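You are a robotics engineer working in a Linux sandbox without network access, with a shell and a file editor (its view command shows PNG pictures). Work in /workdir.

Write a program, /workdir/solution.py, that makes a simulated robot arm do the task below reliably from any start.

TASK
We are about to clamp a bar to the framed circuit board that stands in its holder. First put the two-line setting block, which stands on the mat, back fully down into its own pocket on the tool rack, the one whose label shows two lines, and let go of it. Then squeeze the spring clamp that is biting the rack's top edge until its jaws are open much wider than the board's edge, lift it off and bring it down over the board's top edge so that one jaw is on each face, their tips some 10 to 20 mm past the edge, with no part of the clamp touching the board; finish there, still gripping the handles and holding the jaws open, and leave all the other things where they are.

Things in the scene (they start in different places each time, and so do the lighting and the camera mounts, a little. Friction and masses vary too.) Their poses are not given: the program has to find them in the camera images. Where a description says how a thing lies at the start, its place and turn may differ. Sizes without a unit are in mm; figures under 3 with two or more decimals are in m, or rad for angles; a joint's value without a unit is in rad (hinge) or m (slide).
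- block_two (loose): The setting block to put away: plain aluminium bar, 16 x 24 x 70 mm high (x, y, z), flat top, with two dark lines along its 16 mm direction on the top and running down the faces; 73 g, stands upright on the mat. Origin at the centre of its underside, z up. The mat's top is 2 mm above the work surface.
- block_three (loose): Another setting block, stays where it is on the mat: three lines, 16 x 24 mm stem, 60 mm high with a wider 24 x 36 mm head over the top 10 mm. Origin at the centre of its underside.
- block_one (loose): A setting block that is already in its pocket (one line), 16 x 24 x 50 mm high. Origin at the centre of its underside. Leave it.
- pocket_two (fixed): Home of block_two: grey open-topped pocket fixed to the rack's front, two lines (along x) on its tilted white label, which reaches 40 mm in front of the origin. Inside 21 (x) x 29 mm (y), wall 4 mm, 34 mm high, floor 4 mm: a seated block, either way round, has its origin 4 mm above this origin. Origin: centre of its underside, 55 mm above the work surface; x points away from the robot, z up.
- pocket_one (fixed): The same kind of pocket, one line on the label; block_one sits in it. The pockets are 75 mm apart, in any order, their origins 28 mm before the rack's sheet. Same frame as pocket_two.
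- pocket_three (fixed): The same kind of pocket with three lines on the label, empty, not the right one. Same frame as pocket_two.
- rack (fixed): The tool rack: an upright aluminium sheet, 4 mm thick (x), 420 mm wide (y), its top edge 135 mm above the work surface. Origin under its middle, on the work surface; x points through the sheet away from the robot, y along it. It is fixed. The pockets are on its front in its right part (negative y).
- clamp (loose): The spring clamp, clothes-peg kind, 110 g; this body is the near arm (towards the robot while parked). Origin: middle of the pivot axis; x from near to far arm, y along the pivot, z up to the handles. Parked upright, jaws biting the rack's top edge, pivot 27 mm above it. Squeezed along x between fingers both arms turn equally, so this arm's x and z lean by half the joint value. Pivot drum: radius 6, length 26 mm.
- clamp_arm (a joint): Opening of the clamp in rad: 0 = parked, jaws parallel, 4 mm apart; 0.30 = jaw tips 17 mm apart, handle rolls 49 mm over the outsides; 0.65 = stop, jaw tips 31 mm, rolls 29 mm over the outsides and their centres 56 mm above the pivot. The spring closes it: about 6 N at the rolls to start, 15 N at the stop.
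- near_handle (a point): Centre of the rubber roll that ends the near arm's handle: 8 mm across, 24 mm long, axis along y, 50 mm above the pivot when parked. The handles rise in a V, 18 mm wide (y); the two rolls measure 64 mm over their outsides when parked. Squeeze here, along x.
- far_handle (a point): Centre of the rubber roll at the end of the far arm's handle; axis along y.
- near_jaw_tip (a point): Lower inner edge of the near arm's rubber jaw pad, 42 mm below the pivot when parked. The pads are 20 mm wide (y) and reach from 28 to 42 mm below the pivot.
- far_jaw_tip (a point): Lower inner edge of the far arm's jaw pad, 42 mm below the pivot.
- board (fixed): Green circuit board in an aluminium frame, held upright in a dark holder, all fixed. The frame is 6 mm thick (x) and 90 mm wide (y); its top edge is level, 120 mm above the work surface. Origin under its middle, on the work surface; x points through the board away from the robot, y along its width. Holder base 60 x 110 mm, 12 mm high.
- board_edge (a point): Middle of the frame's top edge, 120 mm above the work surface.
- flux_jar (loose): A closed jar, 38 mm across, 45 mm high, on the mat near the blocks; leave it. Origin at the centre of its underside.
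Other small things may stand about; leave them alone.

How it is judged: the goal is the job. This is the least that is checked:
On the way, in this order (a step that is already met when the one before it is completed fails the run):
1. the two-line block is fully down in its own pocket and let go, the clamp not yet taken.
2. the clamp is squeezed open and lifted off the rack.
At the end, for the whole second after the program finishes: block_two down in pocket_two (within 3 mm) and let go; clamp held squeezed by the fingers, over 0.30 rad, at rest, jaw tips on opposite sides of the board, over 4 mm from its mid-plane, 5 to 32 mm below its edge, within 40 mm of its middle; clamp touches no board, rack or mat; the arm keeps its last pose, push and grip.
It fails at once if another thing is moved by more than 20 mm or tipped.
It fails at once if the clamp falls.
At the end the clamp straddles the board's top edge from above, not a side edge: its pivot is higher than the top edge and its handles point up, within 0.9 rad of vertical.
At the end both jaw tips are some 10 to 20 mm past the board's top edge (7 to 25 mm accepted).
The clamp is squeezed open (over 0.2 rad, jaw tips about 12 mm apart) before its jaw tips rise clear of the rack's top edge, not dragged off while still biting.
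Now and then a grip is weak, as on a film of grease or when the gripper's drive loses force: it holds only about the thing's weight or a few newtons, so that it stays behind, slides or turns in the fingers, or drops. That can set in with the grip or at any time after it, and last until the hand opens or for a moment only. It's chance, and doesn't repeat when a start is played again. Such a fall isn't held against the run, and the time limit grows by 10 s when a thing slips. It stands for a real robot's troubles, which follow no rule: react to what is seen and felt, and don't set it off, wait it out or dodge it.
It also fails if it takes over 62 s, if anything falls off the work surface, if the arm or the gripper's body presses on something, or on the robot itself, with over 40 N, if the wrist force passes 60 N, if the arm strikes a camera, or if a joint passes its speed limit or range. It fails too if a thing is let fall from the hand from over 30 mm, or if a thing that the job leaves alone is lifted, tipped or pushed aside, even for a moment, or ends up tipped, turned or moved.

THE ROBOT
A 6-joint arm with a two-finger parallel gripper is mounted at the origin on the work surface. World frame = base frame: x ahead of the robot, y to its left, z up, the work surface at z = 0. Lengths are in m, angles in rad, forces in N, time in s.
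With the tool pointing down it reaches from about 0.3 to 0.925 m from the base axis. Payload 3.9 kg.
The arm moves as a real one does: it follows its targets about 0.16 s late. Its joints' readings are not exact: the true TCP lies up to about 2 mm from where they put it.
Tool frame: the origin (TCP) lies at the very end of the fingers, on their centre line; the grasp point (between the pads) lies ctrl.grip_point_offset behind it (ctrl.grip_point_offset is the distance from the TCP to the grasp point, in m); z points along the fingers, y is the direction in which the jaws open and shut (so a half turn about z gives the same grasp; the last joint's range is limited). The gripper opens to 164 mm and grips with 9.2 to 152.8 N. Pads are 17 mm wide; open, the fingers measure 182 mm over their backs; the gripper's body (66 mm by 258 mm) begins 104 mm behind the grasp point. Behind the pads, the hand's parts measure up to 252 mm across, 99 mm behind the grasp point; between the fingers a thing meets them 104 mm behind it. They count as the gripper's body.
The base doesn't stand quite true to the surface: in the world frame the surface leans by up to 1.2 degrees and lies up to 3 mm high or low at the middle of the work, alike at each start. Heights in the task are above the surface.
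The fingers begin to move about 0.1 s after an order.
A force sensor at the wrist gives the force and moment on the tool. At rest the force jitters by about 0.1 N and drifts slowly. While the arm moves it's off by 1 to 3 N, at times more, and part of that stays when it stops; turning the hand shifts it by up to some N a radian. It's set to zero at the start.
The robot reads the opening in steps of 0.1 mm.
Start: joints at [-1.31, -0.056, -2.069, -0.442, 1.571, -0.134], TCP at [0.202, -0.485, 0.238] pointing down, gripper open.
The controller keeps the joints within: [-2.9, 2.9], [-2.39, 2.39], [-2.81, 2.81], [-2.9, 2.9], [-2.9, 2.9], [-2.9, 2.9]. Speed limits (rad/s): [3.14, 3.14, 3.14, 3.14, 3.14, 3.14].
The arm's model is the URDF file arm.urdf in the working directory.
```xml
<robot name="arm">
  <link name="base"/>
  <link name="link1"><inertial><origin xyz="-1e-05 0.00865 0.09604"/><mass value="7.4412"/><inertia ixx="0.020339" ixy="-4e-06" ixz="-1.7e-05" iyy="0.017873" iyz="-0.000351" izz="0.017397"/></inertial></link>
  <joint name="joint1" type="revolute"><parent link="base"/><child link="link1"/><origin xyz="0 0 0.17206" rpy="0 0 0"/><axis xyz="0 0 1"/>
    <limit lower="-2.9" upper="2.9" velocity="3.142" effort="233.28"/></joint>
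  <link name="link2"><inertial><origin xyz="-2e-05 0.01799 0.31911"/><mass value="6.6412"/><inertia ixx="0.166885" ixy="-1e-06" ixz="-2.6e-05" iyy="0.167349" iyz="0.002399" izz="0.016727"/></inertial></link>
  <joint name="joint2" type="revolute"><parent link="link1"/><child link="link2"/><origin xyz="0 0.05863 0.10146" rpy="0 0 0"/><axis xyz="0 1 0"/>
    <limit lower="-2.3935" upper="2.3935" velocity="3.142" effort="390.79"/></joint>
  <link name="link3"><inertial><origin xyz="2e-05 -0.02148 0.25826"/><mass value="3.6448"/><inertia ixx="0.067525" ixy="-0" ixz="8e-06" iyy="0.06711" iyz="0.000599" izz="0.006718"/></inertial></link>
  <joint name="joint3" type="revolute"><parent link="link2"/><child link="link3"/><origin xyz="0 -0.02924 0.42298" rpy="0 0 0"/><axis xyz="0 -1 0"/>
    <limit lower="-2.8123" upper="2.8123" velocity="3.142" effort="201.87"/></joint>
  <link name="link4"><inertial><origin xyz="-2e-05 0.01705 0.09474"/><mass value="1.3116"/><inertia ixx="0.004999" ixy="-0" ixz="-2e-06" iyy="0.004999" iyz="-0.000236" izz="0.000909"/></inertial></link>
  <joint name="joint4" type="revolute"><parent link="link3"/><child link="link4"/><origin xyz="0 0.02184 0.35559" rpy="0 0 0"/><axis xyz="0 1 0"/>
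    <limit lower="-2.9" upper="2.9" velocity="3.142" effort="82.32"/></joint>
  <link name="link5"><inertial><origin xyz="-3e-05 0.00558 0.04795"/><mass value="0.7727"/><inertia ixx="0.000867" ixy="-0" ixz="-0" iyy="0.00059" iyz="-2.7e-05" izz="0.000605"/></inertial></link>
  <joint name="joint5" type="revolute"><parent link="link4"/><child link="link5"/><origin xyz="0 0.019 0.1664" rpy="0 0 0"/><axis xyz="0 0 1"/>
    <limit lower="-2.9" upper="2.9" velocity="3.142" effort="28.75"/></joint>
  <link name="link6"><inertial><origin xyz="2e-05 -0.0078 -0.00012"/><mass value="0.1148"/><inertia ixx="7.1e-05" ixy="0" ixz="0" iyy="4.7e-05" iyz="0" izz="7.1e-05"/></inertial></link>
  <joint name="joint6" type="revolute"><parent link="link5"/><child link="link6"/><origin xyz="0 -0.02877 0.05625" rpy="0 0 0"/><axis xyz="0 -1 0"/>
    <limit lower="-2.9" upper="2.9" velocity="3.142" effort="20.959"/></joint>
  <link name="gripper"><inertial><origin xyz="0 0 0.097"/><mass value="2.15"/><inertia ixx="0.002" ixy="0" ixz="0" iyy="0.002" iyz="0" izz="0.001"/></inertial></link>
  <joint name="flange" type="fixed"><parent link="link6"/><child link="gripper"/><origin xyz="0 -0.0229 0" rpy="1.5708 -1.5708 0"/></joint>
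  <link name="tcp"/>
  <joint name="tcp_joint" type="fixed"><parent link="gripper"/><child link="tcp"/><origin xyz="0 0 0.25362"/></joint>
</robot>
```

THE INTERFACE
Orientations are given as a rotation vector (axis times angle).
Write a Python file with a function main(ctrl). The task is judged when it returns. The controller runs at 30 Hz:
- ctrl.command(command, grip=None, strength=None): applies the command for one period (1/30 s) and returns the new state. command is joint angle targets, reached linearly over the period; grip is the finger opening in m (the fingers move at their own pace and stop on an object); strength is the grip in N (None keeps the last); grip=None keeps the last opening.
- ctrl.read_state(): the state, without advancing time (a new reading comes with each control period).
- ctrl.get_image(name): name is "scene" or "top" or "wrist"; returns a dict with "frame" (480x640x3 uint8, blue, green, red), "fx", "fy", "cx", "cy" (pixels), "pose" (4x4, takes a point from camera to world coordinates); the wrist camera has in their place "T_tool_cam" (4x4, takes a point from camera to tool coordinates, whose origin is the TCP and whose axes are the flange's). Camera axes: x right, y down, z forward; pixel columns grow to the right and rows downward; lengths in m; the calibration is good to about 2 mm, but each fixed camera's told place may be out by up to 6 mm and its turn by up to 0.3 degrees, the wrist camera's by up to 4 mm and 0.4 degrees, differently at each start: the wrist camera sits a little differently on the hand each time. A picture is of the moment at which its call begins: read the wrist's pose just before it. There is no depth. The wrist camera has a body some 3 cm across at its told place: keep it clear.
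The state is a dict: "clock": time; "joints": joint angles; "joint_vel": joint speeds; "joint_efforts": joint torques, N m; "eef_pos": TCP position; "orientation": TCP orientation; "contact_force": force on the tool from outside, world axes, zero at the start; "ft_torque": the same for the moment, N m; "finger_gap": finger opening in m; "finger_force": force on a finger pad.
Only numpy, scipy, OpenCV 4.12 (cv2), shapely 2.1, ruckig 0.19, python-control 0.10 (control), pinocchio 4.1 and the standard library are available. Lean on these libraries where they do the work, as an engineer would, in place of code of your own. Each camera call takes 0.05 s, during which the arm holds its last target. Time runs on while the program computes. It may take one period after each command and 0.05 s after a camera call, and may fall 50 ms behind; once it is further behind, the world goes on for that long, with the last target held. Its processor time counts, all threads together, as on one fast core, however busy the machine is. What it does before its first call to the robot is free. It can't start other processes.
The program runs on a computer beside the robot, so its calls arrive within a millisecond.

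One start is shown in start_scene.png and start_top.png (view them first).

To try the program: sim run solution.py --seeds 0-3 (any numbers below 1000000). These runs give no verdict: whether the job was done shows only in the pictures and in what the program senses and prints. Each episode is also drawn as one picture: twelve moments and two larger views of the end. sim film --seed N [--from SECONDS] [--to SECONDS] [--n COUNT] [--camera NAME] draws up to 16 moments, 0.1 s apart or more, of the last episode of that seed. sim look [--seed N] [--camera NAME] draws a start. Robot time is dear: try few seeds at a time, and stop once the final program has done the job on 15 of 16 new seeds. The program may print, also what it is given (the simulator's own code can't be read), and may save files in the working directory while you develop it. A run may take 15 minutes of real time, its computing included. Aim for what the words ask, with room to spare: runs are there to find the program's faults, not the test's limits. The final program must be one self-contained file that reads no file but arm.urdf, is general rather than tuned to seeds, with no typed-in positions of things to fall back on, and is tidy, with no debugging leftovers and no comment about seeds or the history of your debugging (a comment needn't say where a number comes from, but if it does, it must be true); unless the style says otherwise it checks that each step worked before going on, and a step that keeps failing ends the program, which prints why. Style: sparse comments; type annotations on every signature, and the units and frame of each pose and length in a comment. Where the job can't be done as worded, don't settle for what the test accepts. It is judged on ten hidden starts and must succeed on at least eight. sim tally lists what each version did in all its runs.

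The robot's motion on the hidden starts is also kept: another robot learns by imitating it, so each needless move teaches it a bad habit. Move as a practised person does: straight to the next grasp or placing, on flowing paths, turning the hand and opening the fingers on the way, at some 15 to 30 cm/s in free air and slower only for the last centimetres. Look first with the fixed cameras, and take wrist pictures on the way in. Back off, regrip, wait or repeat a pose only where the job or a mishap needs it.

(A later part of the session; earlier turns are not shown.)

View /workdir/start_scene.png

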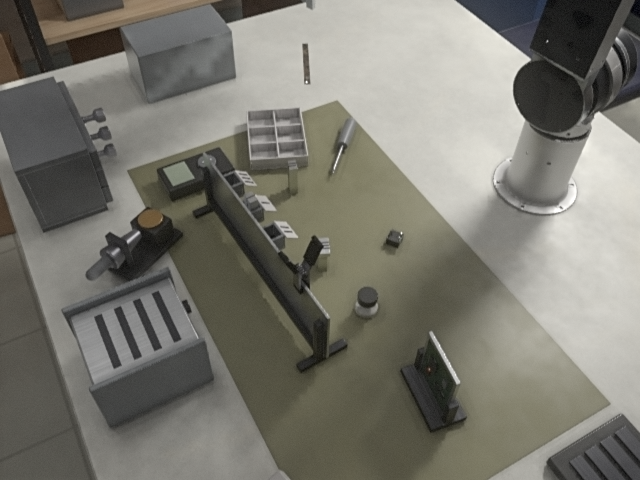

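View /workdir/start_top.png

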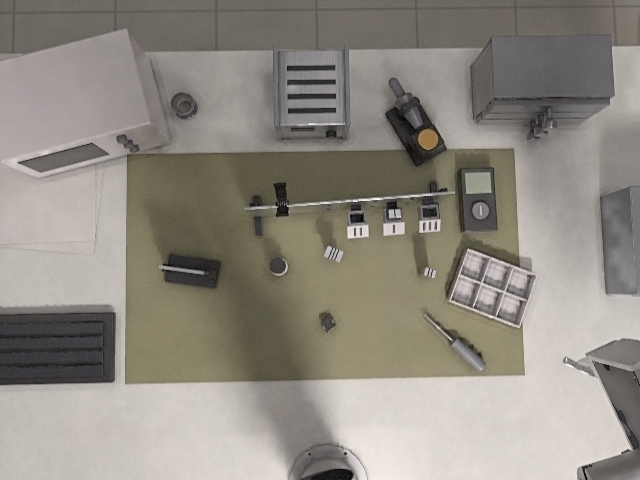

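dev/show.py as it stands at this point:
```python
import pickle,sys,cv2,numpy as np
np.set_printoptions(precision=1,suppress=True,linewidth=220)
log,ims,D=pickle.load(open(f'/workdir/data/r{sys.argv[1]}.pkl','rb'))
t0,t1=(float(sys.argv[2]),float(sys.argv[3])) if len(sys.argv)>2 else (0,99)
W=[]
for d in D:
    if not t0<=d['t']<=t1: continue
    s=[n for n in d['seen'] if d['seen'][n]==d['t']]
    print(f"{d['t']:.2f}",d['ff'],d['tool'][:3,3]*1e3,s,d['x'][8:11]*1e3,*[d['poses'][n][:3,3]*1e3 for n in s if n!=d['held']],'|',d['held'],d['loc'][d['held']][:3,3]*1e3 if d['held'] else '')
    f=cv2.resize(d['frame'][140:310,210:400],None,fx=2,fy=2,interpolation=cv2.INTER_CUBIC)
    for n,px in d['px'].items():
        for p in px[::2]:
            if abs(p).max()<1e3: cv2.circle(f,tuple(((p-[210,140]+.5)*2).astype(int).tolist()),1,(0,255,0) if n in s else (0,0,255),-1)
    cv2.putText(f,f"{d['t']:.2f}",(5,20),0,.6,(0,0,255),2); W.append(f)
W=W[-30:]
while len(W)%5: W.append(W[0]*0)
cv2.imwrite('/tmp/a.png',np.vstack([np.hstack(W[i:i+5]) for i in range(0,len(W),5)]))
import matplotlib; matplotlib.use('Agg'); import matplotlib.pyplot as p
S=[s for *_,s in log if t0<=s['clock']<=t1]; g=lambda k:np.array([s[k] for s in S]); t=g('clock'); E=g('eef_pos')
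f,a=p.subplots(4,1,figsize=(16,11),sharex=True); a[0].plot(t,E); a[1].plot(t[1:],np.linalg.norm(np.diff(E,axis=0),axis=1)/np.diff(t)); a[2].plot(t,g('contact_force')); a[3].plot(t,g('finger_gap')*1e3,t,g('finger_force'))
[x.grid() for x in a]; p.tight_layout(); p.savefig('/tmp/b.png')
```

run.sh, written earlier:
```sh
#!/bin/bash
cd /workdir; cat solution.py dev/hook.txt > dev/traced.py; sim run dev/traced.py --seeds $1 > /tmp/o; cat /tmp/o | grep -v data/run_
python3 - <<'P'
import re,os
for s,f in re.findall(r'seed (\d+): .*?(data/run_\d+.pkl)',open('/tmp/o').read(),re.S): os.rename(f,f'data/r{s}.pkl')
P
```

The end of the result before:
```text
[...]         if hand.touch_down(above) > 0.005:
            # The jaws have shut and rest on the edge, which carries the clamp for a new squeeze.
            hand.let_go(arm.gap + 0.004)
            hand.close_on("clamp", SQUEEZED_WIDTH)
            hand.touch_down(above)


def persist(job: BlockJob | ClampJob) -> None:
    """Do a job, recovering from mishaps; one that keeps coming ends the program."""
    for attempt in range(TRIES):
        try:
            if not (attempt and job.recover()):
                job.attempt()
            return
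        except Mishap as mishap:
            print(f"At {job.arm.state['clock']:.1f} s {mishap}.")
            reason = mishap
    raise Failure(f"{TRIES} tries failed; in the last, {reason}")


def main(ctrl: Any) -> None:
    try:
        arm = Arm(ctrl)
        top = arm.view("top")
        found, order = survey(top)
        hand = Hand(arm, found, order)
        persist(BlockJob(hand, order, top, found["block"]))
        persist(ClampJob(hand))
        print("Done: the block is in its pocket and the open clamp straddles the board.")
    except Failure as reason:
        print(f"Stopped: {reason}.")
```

```bash
cd /workdir && sed -n 330,352p solution.py; echo ......; sed -n 940,968p solution.py; awk 'length>110{print FILENAME":"NR": "length}' solution.py; python3 -m pyflakes solution.py 2>&1 | head; python3 dev/show.py 102 | tail -40; sim tally | tail -20
```

View /tmp/b.png

```text


def opened(point: Array, angle: float) -> Array:
    """Where a point of the clamp's +x side (m, clamp frame) goes at the given opening."""
    return apply(pose(rotvec=(0, -angle / 2, 0)), point)


def parked_clamp_edges() -> Edges:
    """Silhouette of the rolls, seen from above."""
    x, _, z = ROLL
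    outer, inner = x + ROLL_RADIUS, x - ROLL_RADIUS
    return (edge((outer, ROLL_HALF, z), (outer, -ROLL_HALF, z), spacing=0.002)
            + edge((outer, -ROLL_HALF, z - 0.0035), (inner, -ROLL_HALF, z - 0.0035), spacing=0.0015)
            + edge((inner, ROLL_HALF, z + 0.0035), (outer, ROLL_HALF, z + 0.0035), spacing=0.0015)
            ).mirrored(0)


def squeezed_clamp_edges() -> Edges:
    """Jaws, drum, handles and rolls as they show between the fingers, from the -y side."""
    jaw = [(0.0218, 0.002, -0.0378), (0.0218, -0.010, -0.0378), (0.0148, -0.010, -0.0378),
           (0.0112, -0.010, -0.028)]
    edges = sum((edge(a, b, spacing=0.002) for a, b in zip(jaw, jaw[1:])), NO_EDGES)
    return (edges + edge((0.0035, -0.013, -0.004), (0, -0.013, -0.0052), spacing=0.001)
......
        obstacles = obstacles[obstacles[:, 2] > seat[2, 3] + 0.085]
        options = []
        for quarter, depth in itertools.product(range(4), (0.028, 0.016)):
            turn, place_turn = quarter * np.pi / 2, -np.pi / 2 * (quarter % 2)
            pick = block @ top_grasp(BLOCK_SIZE[2] - depth, turn)
            place = seat @ top_grasp(BLOCK_SIZE[2] - depth, place_turn)
            turning = (abs(heading(pick) - heading(self.arm.goal)) + abs(heading(pick) - heading(place))
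                       + abs(place_turn + np.pi / 2))
            crowding = max(0, 0.012 - room(pick, 0.04, obstacles)) + max(0, 0.012 - room(place, 0.04, obstacles))
            if abs(heading(pick) - heading(place)) < 2.0:
                options.append((turning + 1000 * crowding - 10 * depth, turn, place_turn, depth))
        return min(options)[1:]

    def pick(self) -> None:
        hand, arm, scene = self.hand, self.arm, self.scene
        turn, place_turn, depth = self.plan_grasp()
        width = BLOCK_SIZE[0] if place_turn else BLOCK_SIZE[1]
        self.seat = pose((0, 0, POCKET_FLOOR), (0, 0, place_turn - turn))

        def above(height: float) -> Aim:
            return lambda: raised(scene.pose("block") @ top_grasp(BLOCK_SIZE[2] - depth, turn), height)

        arm.grip(width + FINGER_PLAY)
        if not hand.in_line(above):
            hand.rise(above(depth + 0.080)()[2, 3], lead=0.3)
            hand.go(above(depth + 0.080), lead=0.45, watch=("pocket", "block"))
            hand.go(above(depth + 0.010), 0.15, lead=0.28, watch=("pocket", "block"))
            hand.confirm("block", above(depth + 0.010))
        hand.go(above(0), 0.10, watch=("block",))
solution.py:722: 111
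solution.py:757: 111
solution.py:891: 116
solution.py:893: 119
solution.py:948: 113
solution.py:1050: 113
solution.py:1081: 120
solution.py:1105: 113
solution.py:1125: 116
solution.py:1132: 112
0.17 1 [ 201.9 -484.5  238.4] [] [0. 0. 0.] | None 
2.88 2 [433.9  79.8 138.4] ['block'] [ 2.   3.7 -0.5] [428.7  83.3   4.4] | None 
3.23 3 [433.1  85.8  91.7] ['block'] [ 2.2  4.6 -0.2] [428.8  83.3   4.8] | None 
3.58 3 [429.5  83.4  70.9] ['block'] [ 1.4  5.  -1.1] [428.8  83.4   4. ] | None 
5.73 3 [559.6 -43.8 167.2] ['pocket'] [-1.3  9.1  8.4] [565.  -47.2  53.6] | block [ 0.1  0.  42.4]
7.32 3 [565.9 -47.6 101.1] ['block'] [-1.4  9.1  8.7] [565.5 -47.4  57.5] | None 
7.67 3 [564.8 -47.3 115.7] ['block'] [-1.3  9.1  8.6] [565.6 -47.3  57.6] | None 
8.02 3 [566.5 -46.8 199. ] ['pocket'] [-1.6  8.6  9.8] [565.  -47.2  53.3] | None 
8.70 3 [599.6  57.2 242.9] ['clamp'] [-1.7  8.  10.1] [601.7  63.  160.6] | None 
9.05 3 [602.1  62.8 218.8] ['clamp'] [-1.9  7.5 10.3] [601.7  63.1 160.4] | None 
9.40 3 [601.7  62.9 191.7] ['clamp'] [-2.   7.2 10.5] [601.7  63.1 160.3] | None 
10.05 3 [601.8  62.9 188.2] ['clamp'] [-2.   7.2 10.5] | clamp [ 0.  -0.  35.5]
10.40 3 [601.3  62.9 200.6] ['clamp'] [-2.   7.2 10.5] | clamp [ 0.  -0.  35.5]
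11.75 3 [455.8 228.1 228.1] ['clamp', 'board'] [-2.   7.5 10.5] [449.8 231.5   1.3] | clamp [ 0.  -0.  35.5]
12.10 3 [451.5 231.  206.8] ['clamp', 'board'] [-2.   7.5 10.5] [449.7 231.5   1.3] | clamp [ 0.  -0.  35.5]
12.45 3 [451.8 230.2 190.3] ['clamp', 'board'] [-2.   7.5 10.5] [449.7 231.7   1.3] | clamp [ 0.  -0.  35.5]
12.73 3 [451.7 230.2 181.4] ['clamp', 'board'] [-2.   7.5 10.4] [449.8 231.6   1.2] | clamp [ 0.  -0.  35.5]
versions 1-13: 38 runs
version 14, dev/traced.py: 2 runs, on seeds 18-19; peak wrist force 13 N, highest fall 78 mm, largest shift of a thing to be left alone 0 mm
version 15, dev/traced.py: 1 runs, on seeds 20; peak wrist force 3 N, highest fall 0 mm, largest shift of a thing to be left alone 0 mm
version 16, dev/traced.py: 1 runs, on seeds 21; peak wrist force 2 N, highest fall 0 mm, largest shift of a thing to be left alone 0 mm
version 17, dev/traced.py: 1 runs, on seeds 22; peak wrist force 2 N, highest fall 0 mm, largest shift of a thing to be left alone 0 mm
version 18, dev/traced.py: 1 runs, on seeds 19; peak wrist force 2 N, highest fall 0 mm, largest shift of a thing to be left alone 0 mm
version 19, dev/traced.py: 1 runs, on seeds 20; peak wrist force 6 N, highest fall 0 mm, largest shift of a thing to be left alone 0 mm
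version 20, dev/traced.py: 1 runs, on seeds 21; peak wrist force 7 N, highest fall 91 mm, largest shift of a thing to be left alone 0 mm
version 21, dev/traced.py: 1 runs, on seeds 22; peak wrist force 7 N, highest fall 0 mm, largest shift of a thing to be left alone 0 mm
version 22, dev/traced.py: 1 runs, on seeds 19; peak wrist force 17 N, highest fall 69 mm, largest shift of a thing to be left alone 0 mm
version 23, dev/traced.py: 1 runs, on seeds 21; peak wrist force 9 N, highest fall 0 mm, largest shift of a thing to be left alone 0 mm
version 24, dev/traced.py: 1 runs, on seeds 23; peak wrist force 13 N, highest fall 0 mm, largest shift of a thing to be left alone 0 mm
version 25, dev/traced.py: 8 runs, on seeds 0,100-106; peak wrist force 8 N, highest fall 0 mm, largest shift of a thing to be left alone 56 mm
The program as it stands hasn't run.
```

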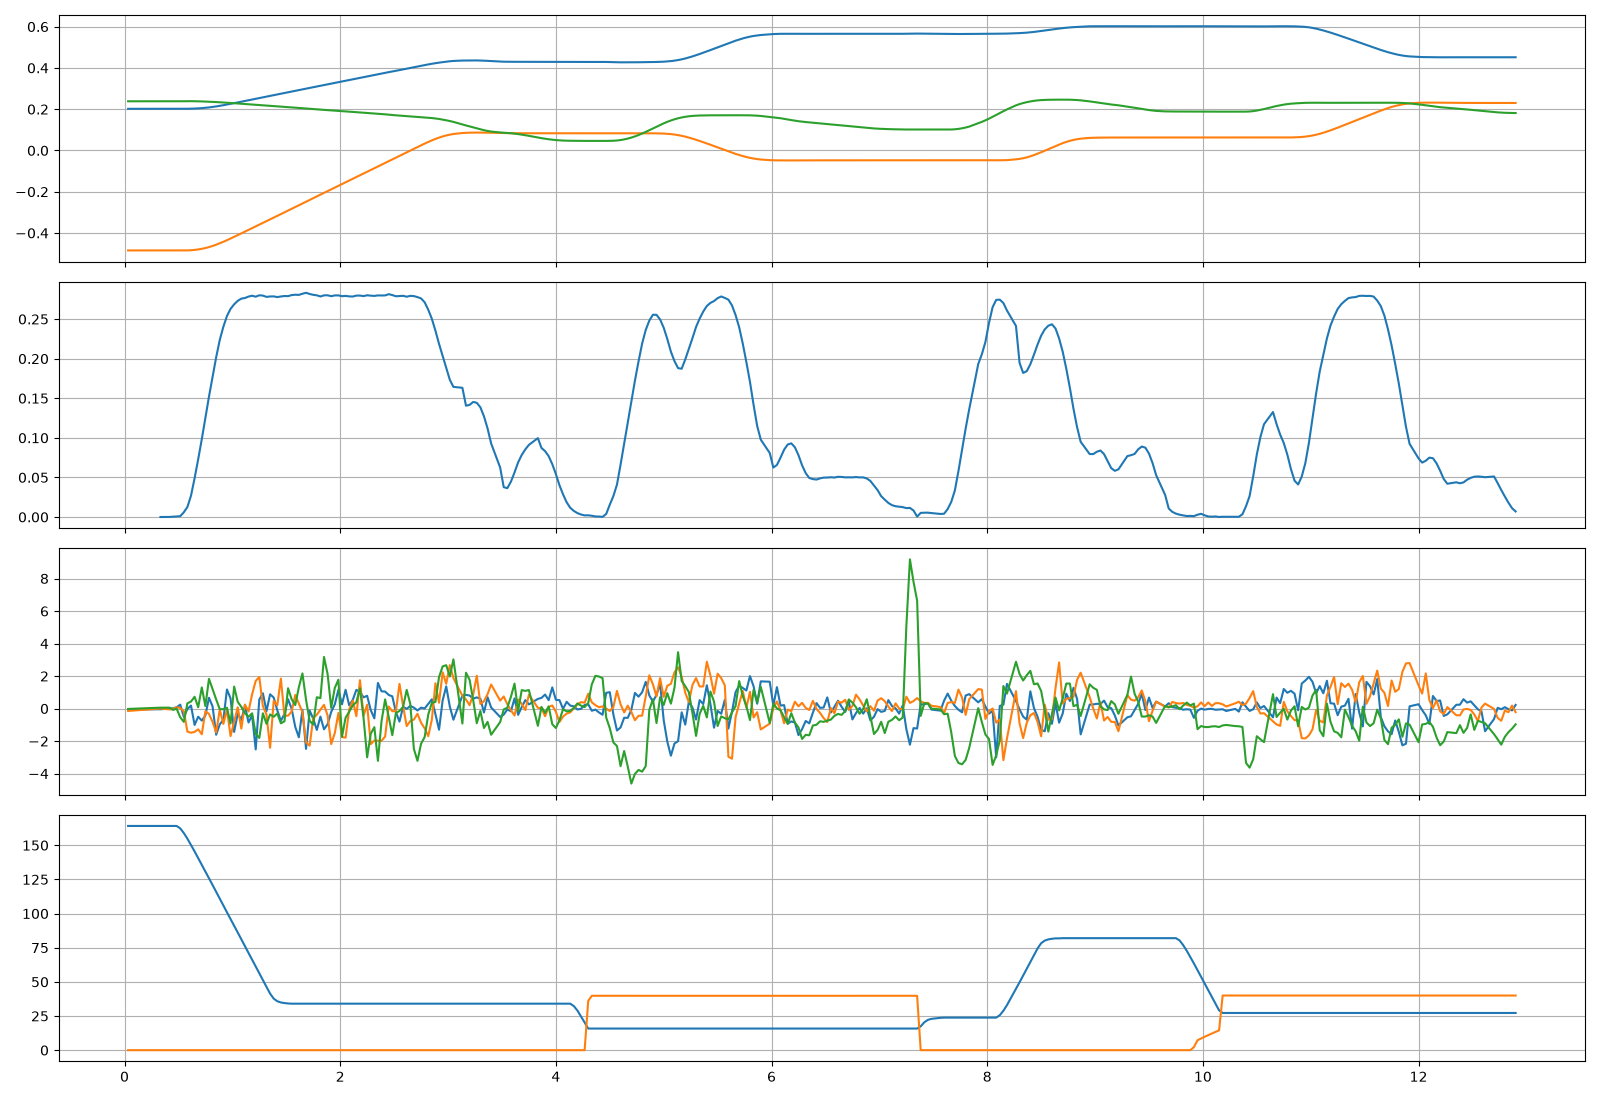

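```bash
cd /workdir && sim tally --help 2>&1 | head -20; sim --help | head -40; ls -lt pics | head -20; ls -lt | head -20; cat dev/run.sh
```

```bash
cd /workdir && grep -rl "left alone" /tmp/bash_jobs.*/*/stdout 2>/dev/null | xargs ls -t | head -5 | while read f; do echo == $f; grep -n "left alone\|seed" $f | cut -c1-260 | head -30; done
```

```text
usage: sim tally [-h] [program]

positional arguments:
  program

options:
  -h, --help  show this help message and exit
usage: sim [-h] {run,look,film,tally} ...

positional arguments:
  {run,look,film,tally}

options:
  -h, --help            show this help message and exit
total 79420
-rw-r--r-- 1 agent agent 1827623 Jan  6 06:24 film_58_106.png
-rw-r--r-- 1 agent agent 1827697 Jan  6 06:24 film_58_105.png
-rw-r--r-- 1 agent agent 1829252 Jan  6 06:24 film_58_104.png
-rw-r--r-- 1 agent agent 1825527 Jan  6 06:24 film_58_103.png
-rw-r--r-- 1 agent agent 1792310 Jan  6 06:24 film_58_102.png
-rw-r--r-- 1 agent agent 1812871 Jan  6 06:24 film_58_101.png
-rw-r--r-- 1 agent agent 1840004 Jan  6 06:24 film_58_100.png
-rw-r--r-- 1 agent agent 1803731 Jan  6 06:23 film_51_0.png
-rw-r--r-- 1 agent agent 1831161 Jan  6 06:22 film_50_23.png
-rw-r--r-- 1 agent agent 1897515 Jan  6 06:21 film_49_21.png
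-rw-r--r-- 1 agent agent 1412687 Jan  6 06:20 part_2_21.png
-rw-r--r-- 1 agent agent 1867260 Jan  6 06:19 film_48_19.png
-rw-r--r-- 1 agent agent 1839763 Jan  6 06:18 film_47_22.png
-rw-r--r-- 1 agent agent 1841685 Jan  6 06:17 film_46_21.png
-rw-r--r-- 1 agent agent 1829667 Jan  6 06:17 film_45_20.png
-rw-r--r-- 1 agent agent 1711950 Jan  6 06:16 film_44_19.png
-rw-r--r-- 1 agent agent 1680750 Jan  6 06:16 film_43_22.png
-rw-r--r-- 1 agent agent 1853710 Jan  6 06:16 film_42_21.png
-rw-r--r-- 1 agent agent 1821706 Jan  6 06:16 film_41_20.png
total 840
drwxr-xr-x 2 agent agent   4096 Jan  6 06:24 data
drwxr-xr-x 2 agent agent   4096 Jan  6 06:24 pics
-rw-r--r-- 1 agent agent  61673 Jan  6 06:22 solution.py
drwxr-xr-x 2 agent agent   4096 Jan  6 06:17 dev
-rw-r--r-- 1 agent agent   3058 Jan  1  1970 arm.urdf
-rw-r--r-- 1 agent agent 392567 Jan  1  1970 start_scene.png
-rw-r--r-- 1 agent agent 381862 Jan  1  1970 start_top.png
#!/bin/bash
cd /workdir; cat solution.py dev/hook.txt | sed "s/@INJ@/${2:-None}/" > dev/traced.py; sim run dev/traced.py --seeds $1 > /tmp/o; cat /tmp/o | grep -v 'data/run_\|printed:'
python3 - <<'P'
import re,os
for s,f in re.findall(r'seed (\d+): .*?(data/run_\d+.pkl)',open('/tmp/o').read(),re.S): os.rename(f,f'data/r{s}.pkl')
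P
```

```text
== data
== pics
== solution.py
== dev
== arm.urdf
grep: data: Is a directory
grep: pics: Is a directory
grep: dev: Is a directory
```

```bash
cd /workdir && cat /tmp/o | cut -c1-400; python3 - <<'P'
import cv2
im=cv2.imread('pics/film_58_100.png'); print(im.shape)
P
```

```text
seed 100: ran (15.53 s, 0.25 s of it while the program computed)
  peaks (forces smoothed over 0.04 s; joint_speed as a share of its limit): {'wrist_N': 6.77, 'joint_speed': 0.37}
  printed:
    Done: the block is in its pocket and the open clamp straddles the board.
    data/run_21730.pkl
seed 101: ran (14.92 s, 0.15 s of it while the program computed)
  peaks (forces smoothed over 0.04 s; joint_speed as a share of its limit): {'wrist_N': 6.68, 'joint_speed': 0.35}
  printed:
    Done: the block is in its pocket and the open clamp straddles the board.
    data/run_21733.pkl
seed 102: ran (14.4 s, 0.22 s of it while the program computed)
  peaks (forces smoothed over 0.04 s; joint_speed as a share of its limit): {'wrist_N': 7.96, 'joint_speed': 0.38}
  printed:
    Done: the block is in its pocket and the open clamp straddles the board.
    data/run_21732.pkl
seed 103: ran (14.07 s, 0.22 s of it while the program computed)
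  peaks (forces smoothed over 0.04 s; joint_speed as a share of its limit): {'wrist_N': 6.56, 'joint_speed': 0.33}
  printed:
    Done: the block is in its pocket and the open clamp straddles the board.
    data/run_21734.pkl
seed 104: ran (17.45 s, 0.17 s of it while the program computed)
  peaks (forces smoothed over 0.04 s; joint_speed as a share of its limit): {'wrist_N': 6.43, 'joint_speed': 0.37}
  printed:
    At 4.5 s the block slipped in the fingers.
    Done: the block is in its pocket and the open clamp straddles the board.
    data/run_26247.pkl
seed 105: ran (13.97 s, 0.17 s of it while the program computed)
  peaks (forces smoothed over 0.04 s; joint_speed as a share of its limit): {'wrist_N': 5.63, 'joint_speed': 0.49}
  printed:
    Done: the block is in its pocket and the open clamp straddles the board.
    data/run_26607.pkl
seed 106: ran (14.11 s, 0.19 s of it while the program computed)
  peaks (forces smoothed over 0.04 s; joint_speed as a share of its limit): {'wrist_N': 7.88, 'joint_speed': 0.4}
  printed:
    Done: the block is in its pocket and the open clamp straddles the board.
    data/run_26610.pkl
seed 100 drawn, picture: /workdir/pics/film_58_100.png
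seed 101 drawn, picture: /workdir/pics/film_58_101.png
seed 102 drawn, picture: /workdir/pics/film_58_102.png
seed 103 drawn, picture: /workdir/pics/film_58_103.png
seed 104 drawn, picture: /workdir/pics/film_58_104.png
seed 105 drawn, picture: /workdir/pics/film_58_105.png
seed 106 drawn, picture: /workdir/pics/film_58_106.png
7 run
(1125, 1200, 3)
```

View /workdir/pics/film_58_105.png

View /workdir/pics/film_58_104.png

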